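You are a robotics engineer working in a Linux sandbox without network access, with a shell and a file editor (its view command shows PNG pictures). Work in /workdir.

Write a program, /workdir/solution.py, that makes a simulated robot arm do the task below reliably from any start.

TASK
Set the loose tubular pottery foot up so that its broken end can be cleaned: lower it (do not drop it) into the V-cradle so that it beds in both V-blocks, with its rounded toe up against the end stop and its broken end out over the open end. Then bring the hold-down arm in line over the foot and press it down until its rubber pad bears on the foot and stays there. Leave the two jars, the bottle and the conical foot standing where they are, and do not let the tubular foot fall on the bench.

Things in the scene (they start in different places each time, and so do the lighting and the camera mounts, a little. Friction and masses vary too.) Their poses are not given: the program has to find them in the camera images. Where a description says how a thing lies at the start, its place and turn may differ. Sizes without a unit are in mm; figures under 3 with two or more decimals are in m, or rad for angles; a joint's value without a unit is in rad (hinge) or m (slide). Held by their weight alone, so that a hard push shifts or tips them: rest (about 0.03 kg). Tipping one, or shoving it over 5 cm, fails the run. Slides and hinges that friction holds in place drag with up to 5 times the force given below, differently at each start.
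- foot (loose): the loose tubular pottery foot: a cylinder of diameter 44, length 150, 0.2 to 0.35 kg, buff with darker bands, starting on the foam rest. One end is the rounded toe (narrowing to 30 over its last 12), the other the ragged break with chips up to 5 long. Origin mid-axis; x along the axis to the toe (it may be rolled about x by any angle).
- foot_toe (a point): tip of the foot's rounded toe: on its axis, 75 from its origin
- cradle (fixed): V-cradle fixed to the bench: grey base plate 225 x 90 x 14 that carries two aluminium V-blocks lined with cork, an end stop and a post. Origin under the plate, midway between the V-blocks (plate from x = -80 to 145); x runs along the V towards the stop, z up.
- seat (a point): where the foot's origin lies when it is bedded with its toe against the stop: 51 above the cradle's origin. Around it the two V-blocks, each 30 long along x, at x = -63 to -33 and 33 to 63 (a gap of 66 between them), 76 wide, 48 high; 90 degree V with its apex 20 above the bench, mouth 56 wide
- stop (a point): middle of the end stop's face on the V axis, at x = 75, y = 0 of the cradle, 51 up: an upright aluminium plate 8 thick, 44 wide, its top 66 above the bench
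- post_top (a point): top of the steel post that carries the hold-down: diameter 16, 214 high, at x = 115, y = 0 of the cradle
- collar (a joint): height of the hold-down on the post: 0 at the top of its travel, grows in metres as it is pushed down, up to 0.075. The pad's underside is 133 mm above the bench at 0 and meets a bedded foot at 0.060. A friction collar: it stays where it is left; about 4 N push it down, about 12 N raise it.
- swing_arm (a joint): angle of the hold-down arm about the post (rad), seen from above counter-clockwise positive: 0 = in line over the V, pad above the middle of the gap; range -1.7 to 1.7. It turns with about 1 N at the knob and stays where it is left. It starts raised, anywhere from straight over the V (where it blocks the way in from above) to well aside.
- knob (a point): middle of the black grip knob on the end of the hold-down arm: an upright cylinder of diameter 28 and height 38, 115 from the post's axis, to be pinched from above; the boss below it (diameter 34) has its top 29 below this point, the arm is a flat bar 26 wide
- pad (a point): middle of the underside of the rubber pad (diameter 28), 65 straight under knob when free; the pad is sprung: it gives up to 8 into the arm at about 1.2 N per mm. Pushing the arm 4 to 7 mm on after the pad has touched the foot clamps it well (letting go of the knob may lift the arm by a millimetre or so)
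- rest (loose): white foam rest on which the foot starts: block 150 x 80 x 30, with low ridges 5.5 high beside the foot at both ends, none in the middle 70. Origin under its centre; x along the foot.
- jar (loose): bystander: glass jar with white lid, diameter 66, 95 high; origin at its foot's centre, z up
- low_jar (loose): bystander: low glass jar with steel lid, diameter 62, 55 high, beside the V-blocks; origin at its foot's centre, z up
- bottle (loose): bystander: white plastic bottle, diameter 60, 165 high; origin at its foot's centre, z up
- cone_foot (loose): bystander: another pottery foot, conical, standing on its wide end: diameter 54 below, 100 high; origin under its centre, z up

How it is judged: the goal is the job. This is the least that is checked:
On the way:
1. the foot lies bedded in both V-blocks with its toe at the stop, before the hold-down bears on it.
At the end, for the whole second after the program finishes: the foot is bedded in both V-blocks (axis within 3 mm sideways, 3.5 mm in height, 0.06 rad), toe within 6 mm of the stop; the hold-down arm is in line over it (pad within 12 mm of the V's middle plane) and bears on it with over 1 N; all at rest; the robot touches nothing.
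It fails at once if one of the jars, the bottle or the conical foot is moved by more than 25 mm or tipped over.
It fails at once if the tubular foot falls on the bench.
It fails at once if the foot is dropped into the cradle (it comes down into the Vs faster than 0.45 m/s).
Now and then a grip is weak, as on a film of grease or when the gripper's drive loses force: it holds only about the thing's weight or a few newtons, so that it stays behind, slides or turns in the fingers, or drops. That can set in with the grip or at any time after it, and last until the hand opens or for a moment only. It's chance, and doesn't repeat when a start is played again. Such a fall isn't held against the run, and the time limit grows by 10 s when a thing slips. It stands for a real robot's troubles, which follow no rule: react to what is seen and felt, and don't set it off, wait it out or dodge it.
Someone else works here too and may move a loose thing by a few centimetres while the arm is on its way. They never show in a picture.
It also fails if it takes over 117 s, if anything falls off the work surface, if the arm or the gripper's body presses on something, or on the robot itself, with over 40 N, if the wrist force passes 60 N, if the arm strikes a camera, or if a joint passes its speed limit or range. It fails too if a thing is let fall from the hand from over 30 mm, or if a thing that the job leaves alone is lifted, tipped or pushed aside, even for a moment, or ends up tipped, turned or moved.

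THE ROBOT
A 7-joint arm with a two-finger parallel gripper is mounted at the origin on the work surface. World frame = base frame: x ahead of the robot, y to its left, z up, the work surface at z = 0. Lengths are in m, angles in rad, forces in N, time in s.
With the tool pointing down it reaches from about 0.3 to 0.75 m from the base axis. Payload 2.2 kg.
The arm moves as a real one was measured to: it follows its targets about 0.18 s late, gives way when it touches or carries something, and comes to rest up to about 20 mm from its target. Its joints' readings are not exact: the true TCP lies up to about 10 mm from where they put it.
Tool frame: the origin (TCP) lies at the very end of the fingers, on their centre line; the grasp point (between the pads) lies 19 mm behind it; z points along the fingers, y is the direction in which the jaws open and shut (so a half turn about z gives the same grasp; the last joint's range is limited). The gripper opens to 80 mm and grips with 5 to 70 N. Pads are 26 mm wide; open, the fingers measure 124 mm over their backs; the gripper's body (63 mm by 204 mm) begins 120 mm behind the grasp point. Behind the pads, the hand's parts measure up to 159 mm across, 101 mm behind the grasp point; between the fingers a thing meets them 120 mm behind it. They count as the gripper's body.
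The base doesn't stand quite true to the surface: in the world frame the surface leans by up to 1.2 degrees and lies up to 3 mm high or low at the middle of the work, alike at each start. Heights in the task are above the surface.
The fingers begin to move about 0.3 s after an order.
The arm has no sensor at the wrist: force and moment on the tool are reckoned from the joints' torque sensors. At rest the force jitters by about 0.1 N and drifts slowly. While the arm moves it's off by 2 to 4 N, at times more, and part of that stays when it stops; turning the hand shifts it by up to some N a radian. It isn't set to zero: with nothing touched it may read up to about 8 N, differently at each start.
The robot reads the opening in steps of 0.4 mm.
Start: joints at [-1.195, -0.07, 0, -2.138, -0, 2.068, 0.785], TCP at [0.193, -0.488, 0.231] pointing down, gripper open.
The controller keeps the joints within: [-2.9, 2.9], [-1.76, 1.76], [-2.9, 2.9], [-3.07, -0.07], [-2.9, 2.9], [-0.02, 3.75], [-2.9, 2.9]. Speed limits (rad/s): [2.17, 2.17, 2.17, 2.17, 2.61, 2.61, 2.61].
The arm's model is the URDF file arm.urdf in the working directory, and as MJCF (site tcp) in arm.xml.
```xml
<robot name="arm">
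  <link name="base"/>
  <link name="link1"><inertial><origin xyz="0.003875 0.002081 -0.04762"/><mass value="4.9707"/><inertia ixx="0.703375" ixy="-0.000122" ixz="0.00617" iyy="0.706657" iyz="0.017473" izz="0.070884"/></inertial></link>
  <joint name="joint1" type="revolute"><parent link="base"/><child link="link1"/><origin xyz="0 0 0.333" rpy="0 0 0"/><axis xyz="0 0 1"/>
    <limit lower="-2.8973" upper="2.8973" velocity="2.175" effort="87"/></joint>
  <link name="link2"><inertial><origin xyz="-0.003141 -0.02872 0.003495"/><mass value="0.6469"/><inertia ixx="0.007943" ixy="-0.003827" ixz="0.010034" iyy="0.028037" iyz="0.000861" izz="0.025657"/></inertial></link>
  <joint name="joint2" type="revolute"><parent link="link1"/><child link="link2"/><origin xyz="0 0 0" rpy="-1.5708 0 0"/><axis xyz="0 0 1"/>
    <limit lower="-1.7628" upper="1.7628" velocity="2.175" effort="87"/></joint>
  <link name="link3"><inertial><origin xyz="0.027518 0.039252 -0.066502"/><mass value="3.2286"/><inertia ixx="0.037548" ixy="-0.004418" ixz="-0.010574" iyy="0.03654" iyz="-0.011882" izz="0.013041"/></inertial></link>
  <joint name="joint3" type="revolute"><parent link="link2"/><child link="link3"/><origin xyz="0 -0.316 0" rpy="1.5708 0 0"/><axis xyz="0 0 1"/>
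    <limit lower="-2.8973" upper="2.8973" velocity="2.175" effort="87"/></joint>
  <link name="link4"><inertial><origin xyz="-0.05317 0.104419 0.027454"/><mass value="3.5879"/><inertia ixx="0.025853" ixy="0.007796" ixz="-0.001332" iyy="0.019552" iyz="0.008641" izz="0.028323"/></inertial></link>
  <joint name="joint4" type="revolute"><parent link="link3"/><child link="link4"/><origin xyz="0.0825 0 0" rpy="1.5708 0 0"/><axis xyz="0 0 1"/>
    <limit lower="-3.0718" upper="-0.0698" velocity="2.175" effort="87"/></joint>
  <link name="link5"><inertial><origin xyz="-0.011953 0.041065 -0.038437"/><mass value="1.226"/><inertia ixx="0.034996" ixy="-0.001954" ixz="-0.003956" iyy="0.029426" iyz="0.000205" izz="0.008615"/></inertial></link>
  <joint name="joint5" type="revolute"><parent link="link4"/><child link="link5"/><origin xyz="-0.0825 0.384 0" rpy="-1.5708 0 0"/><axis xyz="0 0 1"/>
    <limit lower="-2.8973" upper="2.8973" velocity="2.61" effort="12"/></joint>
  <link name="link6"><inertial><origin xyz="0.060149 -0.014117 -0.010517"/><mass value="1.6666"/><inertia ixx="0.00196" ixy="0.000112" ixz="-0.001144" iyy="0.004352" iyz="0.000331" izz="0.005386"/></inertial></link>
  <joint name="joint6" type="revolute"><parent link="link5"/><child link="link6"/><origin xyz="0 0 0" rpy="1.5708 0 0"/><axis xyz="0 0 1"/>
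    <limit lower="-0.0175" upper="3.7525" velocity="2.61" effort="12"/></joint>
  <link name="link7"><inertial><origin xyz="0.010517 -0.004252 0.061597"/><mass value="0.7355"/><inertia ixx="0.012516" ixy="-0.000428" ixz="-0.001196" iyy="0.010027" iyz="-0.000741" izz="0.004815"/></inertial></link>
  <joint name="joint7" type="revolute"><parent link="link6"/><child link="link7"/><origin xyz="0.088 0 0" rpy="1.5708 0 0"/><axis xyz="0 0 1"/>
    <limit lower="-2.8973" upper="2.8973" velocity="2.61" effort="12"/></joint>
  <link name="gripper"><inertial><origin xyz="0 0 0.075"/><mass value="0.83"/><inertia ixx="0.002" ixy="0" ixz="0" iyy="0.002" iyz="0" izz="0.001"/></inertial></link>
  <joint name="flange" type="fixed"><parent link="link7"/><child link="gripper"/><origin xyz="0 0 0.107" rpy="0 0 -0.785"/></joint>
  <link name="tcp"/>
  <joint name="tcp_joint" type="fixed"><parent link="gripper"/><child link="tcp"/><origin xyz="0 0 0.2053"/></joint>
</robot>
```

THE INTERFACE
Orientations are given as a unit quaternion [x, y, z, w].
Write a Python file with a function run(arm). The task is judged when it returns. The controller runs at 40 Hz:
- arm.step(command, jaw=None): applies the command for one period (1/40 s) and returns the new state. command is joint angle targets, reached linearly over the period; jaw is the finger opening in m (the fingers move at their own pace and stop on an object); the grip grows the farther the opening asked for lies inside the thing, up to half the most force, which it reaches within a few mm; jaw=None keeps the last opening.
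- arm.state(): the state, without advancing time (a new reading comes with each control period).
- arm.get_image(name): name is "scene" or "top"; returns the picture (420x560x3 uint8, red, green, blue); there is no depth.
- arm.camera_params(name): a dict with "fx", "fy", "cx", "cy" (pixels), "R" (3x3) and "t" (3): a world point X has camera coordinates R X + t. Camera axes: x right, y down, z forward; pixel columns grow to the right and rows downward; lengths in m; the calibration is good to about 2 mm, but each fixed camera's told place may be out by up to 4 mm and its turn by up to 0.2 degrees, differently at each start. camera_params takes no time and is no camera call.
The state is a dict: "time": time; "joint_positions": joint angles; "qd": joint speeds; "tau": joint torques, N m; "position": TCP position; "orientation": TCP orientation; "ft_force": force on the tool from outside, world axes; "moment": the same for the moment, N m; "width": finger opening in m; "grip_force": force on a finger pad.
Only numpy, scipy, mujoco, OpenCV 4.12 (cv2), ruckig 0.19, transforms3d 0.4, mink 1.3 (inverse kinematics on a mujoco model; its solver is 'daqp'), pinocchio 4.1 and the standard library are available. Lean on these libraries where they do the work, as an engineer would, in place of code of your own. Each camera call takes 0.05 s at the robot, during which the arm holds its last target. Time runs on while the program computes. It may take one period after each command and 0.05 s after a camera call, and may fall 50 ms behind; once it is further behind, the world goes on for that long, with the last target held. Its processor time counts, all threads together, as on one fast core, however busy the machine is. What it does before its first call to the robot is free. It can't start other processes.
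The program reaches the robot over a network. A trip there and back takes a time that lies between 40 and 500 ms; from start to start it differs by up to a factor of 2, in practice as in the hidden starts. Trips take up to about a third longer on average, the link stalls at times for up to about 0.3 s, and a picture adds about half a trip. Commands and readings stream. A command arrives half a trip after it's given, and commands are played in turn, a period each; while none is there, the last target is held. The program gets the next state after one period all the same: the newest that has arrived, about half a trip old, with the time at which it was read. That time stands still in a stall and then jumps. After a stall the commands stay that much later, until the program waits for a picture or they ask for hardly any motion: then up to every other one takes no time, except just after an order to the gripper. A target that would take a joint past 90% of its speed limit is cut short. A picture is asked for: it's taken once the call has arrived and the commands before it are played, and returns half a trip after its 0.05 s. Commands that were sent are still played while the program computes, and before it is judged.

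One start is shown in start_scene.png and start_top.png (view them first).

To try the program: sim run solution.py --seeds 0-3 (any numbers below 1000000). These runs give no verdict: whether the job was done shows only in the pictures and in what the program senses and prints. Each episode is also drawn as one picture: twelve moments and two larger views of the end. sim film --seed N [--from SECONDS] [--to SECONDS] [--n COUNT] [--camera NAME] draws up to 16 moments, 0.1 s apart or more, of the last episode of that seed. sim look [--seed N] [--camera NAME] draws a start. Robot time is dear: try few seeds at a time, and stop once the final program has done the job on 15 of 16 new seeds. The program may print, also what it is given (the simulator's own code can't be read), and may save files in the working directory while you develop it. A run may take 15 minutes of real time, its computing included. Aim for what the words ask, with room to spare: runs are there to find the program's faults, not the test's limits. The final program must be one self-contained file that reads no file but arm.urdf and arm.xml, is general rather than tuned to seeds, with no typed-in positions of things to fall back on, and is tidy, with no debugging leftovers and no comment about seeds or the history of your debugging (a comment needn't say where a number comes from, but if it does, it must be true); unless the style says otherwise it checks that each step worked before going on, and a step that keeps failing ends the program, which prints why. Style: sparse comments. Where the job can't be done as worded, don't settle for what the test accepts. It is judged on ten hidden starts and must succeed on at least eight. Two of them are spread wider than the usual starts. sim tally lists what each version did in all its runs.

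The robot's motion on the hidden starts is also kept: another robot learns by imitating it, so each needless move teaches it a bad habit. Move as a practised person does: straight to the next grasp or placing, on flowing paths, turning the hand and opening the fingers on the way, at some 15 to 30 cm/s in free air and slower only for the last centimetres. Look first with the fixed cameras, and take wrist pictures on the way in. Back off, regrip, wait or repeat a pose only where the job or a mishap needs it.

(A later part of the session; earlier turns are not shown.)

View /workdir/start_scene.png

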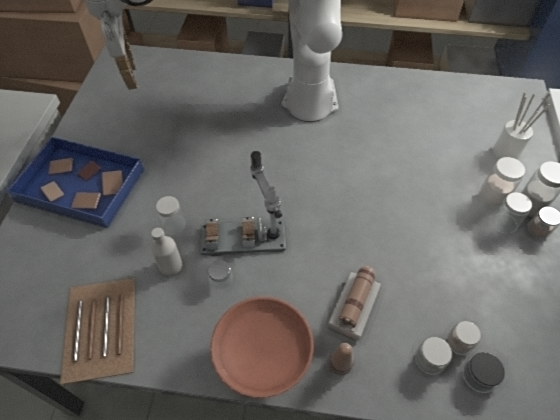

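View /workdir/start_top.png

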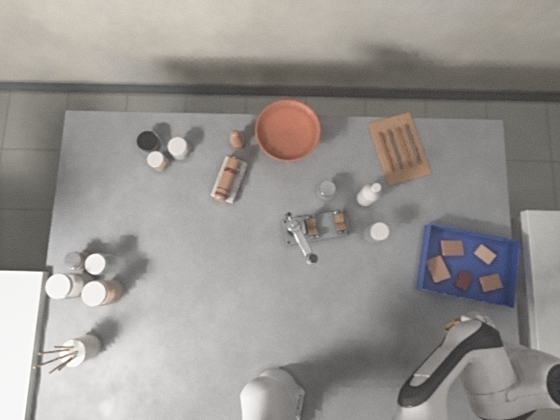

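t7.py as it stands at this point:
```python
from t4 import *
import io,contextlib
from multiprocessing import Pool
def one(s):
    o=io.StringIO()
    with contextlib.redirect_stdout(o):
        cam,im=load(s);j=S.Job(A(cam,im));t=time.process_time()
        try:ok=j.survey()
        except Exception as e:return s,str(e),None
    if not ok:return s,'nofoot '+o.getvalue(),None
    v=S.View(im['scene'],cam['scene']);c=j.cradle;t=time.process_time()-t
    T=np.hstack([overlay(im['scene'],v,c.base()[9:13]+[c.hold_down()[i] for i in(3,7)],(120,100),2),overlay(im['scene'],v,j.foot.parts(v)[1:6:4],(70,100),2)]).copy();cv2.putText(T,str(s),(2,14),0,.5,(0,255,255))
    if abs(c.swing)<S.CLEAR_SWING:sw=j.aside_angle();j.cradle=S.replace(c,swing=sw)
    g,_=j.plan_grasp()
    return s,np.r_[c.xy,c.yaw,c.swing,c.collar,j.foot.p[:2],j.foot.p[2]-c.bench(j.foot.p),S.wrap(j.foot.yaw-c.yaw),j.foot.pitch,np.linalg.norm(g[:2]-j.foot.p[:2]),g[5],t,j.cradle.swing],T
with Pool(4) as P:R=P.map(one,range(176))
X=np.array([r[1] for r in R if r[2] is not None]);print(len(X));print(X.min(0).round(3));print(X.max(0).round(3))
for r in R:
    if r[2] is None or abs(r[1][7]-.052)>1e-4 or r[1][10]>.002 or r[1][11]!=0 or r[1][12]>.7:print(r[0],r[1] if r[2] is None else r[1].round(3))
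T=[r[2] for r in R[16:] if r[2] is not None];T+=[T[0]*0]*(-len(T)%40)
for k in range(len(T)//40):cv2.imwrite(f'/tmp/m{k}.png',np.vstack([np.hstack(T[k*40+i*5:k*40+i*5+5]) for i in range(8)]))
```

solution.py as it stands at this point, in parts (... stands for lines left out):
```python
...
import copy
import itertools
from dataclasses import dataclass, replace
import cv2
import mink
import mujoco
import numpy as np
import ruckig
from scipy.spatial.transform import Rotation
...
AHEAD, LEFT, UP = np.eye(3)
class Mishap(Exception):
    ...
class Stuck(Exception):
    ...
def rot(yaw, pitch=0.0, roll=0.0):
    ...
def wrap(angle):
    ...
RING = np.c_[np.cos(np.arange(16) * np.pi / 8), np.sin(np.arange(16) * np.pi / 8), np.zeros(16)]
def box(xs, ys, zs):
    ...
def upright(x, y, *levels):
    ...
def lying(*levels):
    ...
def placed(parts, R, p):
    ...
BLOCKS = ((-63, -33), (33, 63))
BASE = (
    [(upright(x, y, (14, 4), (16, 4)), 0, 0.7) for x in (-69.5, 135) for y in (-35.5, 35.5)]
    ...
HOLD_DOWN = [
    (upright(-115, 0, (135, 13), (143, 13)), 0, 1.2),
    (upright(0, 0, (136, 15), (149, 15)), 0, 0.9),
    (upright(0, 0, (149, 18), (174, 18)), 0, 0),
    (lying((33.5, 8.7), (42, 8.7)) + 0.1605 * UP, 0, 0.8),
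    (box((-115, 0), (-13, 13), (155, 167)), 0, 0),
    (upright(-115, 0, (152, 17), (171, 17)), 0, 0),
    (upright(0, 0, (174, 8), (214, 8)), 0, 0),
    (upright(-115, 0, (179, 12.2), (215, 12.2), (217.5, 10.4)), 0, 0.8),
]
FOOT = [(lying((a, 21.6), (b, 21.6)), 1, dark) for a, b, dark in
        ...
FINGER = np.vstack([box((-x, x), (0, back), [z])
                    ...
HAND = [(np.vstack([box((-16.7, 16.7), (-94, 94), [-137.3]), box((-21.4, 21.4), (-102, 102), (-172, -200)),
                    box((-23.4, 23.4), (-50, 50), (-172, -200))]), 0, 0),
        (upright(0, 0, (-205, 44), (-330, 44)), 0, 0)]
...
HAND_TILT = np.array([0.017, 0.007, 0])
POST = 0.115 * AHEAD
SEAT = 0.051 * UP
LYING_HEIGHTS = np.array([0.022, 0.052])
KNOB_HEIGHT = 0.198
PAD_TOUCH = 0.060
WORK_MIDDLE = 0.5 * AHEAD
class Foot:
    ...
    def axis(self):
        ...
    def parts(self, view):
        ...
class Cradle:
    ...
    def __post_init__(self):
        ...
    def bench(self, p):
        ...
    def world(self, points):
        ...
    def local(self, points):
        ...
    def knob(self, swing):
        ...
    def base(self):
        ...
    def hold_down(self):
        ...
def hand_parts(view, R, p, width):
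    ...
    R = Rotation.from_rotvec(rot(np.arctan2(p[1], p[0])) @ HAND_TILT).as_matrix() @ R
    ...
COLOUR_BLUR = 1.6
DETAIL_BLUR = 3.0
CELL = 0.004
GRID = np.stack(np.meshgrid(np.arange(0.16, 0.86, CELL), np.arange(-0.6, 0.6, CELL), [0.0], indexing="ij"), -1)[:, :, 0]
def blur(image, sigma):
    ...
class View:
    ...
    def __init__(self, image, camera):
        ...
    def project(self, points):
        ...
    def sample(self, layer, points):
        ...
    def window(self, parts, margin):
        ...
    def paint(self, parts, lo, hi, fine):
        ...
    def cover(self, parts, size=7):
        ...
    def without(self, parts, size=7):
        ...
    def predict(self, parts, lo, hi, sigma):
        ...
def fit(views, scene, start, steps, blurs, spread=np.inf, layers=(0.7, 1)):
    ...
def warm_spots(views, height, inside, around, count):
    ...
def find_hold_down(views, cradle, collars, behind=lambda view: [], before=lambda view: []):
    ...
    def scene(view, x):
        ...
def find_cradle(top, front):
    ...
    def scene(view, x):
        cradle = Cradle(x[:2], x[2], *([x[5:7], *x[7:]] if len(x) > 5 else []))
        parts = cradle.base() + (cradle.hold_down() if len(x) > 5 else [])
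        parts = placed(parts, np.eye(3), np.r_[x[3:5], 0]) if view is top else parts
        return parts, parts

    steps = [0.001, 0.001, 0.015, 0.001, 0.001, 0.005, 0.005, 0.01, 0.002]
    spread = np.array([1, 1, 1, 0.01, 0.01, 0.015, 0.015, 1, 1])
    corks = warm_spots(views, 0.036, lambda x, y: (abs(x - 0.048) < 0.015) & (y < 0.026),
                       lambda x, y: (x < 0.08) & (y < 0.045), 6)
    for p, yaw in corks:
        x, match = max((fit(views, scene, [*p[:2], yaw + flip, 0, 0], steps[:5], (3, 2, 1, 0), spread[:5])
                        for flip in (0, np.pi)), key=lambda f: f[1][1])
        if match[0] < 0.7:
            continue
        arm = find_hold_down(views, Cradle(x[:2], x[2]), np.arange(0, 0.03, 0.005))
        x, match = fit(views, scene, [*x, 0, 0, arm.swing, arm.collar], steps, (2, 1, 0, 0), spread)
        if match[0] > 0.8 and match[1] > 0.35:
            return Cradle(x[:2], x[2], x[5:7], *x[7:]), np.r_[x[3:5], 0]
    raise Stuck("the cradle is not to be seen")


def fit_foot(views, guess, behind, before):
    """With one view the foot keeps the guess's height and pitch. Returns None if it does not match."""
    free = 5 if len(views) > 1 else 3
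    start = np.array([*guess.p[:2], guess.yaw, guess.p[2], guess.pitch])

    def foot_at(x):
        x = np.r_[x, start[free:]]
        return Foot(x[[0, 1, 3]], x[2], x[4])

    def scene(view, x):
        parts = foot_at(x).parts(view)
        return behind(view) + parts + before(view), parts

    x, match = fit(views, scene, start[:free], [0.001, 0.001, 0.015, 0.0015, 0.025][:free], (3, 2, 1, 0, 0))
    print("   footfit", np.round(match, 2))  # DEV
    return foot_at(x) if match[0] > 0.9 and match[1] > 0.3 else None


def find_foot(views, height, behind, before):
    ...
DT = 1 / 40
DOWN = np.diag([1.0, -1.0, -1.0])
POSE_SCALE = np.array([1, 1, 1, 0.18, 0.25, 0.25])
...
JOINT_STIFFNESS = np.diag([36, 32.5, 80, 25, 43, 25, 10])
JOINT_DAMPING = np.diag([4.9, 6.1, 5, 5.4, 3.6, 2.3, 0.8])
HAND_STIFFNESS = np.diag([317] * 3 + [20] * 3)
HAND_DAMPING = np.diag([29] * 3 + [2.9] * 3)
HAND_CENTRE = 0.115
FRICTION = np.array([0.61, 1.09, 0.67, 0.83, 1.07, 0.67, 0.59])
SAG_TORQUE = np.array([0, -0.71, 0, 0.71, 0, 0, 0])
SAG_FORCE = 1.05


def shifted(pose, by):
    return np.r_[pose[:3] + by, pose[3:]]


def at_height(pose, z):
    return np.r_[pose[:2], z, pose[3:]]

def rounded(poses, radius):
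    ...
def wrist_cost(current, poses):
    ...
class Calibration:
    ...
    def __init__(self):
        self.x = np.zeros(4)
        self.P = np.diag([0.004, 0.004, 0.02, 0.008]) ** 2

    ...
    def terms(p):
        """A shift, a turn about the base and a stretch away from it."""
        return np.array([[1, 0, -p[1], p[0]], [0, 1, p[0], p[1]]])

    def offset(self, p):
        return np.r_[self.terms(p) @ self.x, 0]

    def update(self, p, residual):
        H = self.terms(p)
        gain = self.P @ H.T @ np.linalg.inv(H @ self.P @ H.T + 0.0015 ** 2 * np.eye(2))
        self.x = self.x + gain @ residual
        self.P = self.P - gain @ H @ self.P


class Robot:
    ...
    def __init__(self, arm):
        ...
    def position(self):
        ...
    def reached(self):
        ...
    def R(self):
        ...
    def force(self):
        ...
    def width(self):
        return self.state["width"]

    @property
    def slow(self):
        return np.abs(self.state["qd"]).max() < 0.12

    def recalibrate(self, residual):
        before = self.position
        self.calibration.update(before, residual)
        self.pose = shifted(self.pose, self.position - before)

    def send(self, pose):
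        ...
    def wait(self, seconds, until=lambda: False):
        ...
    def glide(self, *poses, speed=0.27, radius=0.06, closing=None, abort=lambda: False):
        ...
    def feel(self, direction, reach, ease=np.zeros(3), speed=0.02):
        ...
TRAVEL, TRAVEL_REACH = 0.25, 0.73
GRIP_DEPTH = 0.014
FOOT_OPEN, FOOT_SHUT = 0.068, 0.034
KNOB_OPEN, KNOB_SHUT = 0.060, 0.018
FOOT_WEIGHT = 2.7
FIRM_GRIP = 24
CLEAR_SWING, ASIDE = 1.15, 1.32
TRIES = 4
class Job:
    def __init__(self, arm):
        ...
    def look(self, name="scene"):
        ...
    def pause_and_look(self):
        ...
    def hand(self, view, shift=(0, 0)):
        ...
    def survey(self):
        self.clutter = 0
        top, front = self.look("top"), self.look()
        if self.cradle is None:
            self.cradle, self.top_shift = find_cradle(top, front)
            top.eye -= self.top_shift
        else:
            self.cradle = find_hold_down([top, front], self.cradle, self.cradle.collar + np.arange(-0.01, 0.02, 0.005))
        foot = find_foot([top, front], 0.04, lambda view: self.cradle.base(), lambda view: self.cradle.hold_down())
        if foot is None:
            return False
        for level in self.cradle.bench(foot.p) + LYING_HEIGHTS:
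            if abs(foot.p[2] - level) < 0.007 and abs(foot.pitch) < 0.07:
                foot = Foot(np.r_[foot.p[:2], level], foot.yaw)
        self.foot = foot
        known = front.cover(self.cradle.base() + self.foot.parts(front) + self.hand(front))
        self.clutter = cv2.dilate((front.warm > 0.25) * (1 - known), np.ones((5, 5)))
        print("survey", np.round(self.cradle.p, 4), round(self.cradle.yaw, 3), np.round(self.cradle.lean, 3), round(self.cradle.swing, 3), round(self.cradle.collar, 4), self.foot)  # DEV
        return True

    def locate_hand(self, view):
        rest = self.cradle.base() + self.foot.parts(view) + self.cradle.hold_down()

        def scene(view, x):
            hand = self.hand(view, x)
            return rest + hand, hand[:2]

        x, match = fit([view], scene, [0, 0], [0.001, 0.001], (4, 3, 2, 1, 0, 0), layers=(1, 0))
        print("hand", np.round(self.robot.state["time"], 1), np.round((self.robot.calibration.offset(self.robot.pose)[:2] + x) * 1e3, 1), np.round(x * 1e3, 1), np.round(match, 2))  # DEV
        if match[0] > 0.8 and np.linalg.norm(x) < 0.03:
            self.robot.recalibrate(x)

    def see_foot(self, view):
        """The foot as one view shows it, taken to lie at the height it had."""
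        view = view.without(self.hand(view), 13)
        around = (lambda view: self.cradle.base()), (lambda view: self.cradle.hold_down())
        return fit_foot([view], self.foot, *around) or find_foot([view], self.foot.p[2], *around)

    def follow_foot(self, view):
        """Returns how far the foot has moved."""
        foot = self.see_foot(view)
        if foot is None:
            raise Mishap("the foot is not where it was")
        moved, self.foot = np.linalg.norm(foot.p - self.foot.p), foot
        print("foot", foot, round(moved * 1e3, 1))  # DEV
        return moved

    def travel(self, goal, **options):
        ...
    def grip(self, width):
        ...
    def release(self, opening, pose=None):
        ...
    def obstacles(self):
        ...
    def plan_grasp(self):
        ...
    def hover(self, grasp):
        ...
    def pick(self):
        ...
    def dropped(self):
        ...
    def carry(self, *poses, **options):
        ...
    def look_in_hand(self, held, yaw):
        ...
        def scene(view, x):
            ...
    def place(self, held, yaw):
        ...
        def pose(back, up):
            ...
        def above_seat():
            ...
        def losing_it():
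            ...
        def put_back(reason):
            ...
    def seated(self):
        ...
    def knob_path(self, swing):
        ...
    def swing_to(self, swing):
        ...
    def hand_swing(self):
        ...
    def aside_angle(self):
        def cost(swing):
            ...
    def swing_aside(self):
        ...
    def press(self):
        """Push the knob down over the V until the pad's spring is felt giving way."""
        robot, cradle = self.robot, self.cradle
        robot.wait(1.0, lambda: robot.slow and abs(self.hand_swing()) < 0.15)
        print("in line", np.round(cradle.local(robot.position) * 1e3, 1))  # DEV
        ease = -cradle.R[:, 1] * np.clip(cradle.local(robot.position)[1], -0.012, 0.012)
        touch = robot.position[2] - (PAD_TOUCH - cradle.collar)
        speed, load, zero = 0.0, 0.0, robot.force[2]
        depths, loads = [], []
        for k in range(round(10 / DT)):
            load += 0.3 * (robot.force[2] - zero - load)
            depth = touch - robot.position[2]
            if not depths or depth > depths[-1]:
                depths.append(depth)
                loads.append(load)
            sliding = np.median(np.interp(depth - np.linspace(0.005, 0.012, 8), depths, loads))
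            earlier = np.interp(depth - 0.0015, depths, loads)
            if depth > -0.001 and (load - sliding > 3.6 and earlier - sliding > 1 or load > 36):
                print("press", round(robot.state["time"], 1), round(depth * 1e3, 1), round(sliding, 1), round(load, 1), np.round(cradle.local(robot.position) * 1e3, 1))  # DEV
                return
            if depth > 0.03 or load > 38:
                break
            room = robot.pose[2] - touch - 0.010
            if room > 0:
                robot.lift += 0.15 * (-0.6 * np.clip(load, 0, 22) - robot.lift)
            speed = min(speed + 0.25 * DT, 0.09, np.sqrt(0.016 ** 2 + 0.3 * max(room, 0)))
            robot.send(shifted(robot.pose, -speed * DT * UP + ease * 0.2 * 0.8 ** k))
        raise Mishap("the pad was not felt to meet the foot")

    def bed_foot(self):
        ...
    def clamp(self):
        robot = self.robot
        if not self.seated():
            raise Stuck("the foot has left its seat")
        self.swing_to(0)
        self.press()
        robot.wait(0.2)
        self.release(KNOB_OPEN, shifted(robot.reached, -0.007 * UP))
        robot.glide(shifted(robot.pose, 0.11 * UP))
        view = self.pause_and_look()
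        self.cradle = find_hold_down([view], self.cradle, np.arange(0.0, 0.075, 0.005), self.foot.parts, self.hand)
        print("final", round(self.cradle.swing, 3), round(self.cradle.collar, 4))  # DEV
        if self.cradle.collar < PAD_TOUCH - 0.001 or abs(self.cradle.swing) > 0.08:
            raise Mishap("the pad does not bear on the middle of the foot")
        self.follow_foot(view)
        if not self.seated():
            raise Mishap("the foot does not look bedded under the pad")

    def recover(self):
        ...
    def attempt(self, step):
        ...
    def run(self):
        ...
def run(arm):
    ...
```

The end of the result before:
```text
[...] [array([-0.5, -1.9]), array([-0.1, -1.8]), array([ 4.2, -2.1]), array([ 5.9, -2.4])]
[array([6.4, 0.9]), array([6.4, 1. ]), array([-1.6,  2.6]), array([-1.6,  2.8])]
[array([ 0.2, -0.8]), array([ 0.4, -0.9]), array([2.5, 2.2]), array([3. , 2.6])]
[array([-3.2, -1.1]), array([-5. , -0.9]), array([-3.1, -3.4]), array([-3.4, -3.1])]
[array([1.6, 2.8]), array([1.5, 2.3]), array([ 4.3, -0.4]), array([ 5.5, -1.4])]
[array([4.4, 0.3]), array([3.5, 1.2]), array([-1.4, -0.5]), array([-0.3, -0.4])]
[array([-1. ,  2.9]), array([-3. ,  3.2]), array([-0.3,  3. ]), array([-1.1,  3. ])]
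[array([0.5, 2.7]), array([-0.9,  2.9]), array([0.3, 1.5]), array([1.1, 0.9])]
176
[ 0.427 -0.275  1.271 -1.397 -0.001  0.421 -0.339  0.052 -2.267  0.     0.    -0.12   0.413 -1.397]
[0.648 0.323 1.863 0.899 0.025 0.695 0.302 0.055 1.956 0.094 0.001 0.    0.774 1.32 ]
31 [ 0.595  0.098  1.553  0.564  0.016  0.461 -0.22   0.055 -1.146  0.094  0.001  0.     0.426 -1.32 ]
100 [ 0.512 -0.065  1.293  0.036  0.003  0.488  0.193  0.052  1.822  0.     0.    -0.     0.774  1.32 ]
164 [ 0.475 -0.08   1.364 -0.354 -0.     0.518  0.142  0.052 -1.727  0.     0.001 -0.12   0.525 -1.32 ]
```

```bash
cd /workdir; python - <<'E'
s=open('solution.py').read()
def rep(a,b):
    global s
    assert s.count(a)==1,a
    s=s.replace(a,b)
def between(a,b,new):
    global s
    i=s.index(a);j=s.index(b,i) if b else len(s)
    s=s[:i]+new+s[j:]
between("def fit_foot","# Motion.",'''def fit_foot(views, guess, behind, before, level=True):
    """Returns the foot and how well its bands match. If level, it keeps the guess's height and pitch."""
    free = 3 if level else 5
    start = np.array([*guess.p[:2], guess.yaw, guess.p[2], guess.pitch])

    def foot_at(x):
        x = np.r_[x, start[free:]]
        return Foot(x[[0, 1, 3]], x[2], x[4])

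    def scene(view, x):
        parts = foot_at(x).parts(view)
        return behind + parts + before, parts

    x, match = fit(views, scene, start[:free], [0.001, 0.001, 0.015, 0.0015, 0.025][:free], (3, 2, 1, 0, 0))
    print("   footfit", np.round(match, 2))  # DEV
    return foot_at(x), match[1] * (match[0] > 0.9)


def find_foot(views, height, cradle, last=None):
    """The best match, trying the last known pose first. With one view the height must be known."""
    def guesses():
        if last:
            yield last
        tubes = warm_spots(views, height, lambda x, y: (x < 0.075) & (y < 0.021), lambda x, y: (x < 0.085) & (y < 0.04), 4)
        for (p, yaw), along, flip in ((tube, a, f) for tube in tubes for a in (0, 0.015) for f in (0, np.pi)):
            yield Foot(p - along * rot(yaw + flip)[:, 0], yaw + flip)

    best, best_match = None, 0.28
    for guess in guesses():
        foot, match = fit_foot(views, guess, cradle.base(), cradle.hold_down(), len(views) == 1)
        if match > best_match:
            best, best_match = foot, match
        if match > 0.42:
            break
    return best


''')
between("        foot = find_foot([top","        self.foot = foot\n",'''        foot = find_foot([top, front], 0.04, self.cradle)
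        if foot is None:
            return False
        for level in self.cradle.bench(foot.p) + LYING_HEIGHTS:
            if abs(foot.p[2] - level) < 0.008 and abs(foot.pitch) < 0.12:
                foot = Foot(np.r_[foot.p[:2], level], foot.yaw)
''')
between("        view = view.without(self.hand(view), 13)","    def follow_foot",'''        view = view.without(self.hand(view), 13).without(self.cradle.hold_down(), 3)
        return find_foot([view], self.foot.p[2], self.cradle, self.foot)

''')
rep('''        self.x = np.zeros(4)
        self.P = np.diag([0.004, 0.004, 0.02, 0.008]) ** 2''','''        self.x = np.array([0, 0, BASE_TURN, 0])
        self.P = np.diag([0.005, 0.004, 0.008, 0.007]) ** 2''')
rep("SAG_FORCE = 1.05\n","SAG_FORCE = 1.05\n# The cameras see the hand turned about the base by roughly this much from what the joints read.\nBASE_TURN = 0.016\n")
rep("def update(self, p, residual)","def update(self, p, residual, noise)")
rep("0.0015 ** 2 * np.eye(2)","noise ** 2 * np.eye(2)")
rep("def recalibrate(self, residual)","def recalibrate(self, residual, noise)")
rep("update(before, residual)","update(before, residual, noise)")
rep("self.robot.recalibrate(x)","self.robot.recalibrate(x, 0.001 + 0.02 * (1 - match[0]))")
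rep("PAD_TOUCH - 0.001","PAD_TOUCH - 0.003")
rep("load - sliding > 3.6","load - sliding > 3.8")
rep('''        if match[0] > 0.8 and match[1] > 0.35:
''','''        print("   cradlefit", np.round(match, 2))  # DEV
        if match[0] > 0.8 and match[1] > 0.35:
''')
open('solution.py','w').write(s)
t=open('t7.py').read()
t=t.replace("j.cradle.swing],T","j.cradle.swing],T,o.getvalue()")+'''
import re
for key in('footfit','cradlefit'):
    M=np.array([[float(x) for x in re.findall(key+r' \\[(.*?)\\]',r[3])[-1].split()] for r in R if r[2] is not None]);print(key,np.sort(M,0)[:6].T,np.argsort(M[:,1])[:6])
print(max(r[3].count('footfit') for r in R))
M=[float(m.split()[1]) for r in R for m in re.findall(r'footfit \\[(.*?)\\]',r[3])[:-1]];print('rejected',np.sort(M)[-8:])
'''
open('t7.py','w').write(t)
E
OMP_NUM_THREADS=1 python t7.py
```

View /tmp/m0.png

View /tmp/m2.png

```text
176
[ 0.427 -0.275  1.271 -1.397 -0.001  0.421 -0.339  0.052 -2.267  0.     0.    -0.12   0.418 -1.397]
[0.648 0.323 1.863 0.899 0.025 0.695 0.302 0.052 1.956 0.    0.001 0.    0.973 1.32 ]
92 [ 0.46   0.323  1.467  0.785  0.021  0.433 -0.339  0.052 -2.267  0.     0.     0.     0.72   1.32 ]
100 [ 0.512 -0.065  1.293  0.036  0.003  0.488  0.193  0.052  1.822  0.     0.    -0.     0.973  1.32 ]
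164 [ 0.475 -0.08   1.364 -0.354 -0.     0.518  0.142  0.052 -1.727  0.     0.001 -0.12   0.518 -1.32 ]
165 [ 0.586 -0.221  1.831 -0.37   0.003  0.662  0.179  0.052  1.341  0.     0.    -0.     0.73  -1.32 ]
footfit [[0.97 0.97 0.98 0.98 0.98 0.98]
 [0.53 0.54 0.54 0.54 0.54 0.54]] [149  41 111 104 139 174]
cradlefit [[0.85 0.88 0.91 0.92 0.93 0.93]
 [0.42 0.44 0.44 0.45 0.45 0.46]] [157  65 160  22 135  63]
10
rejected [0.09 0.09 0.11 0.12 0.13 0.16 0.26 0.29]
```

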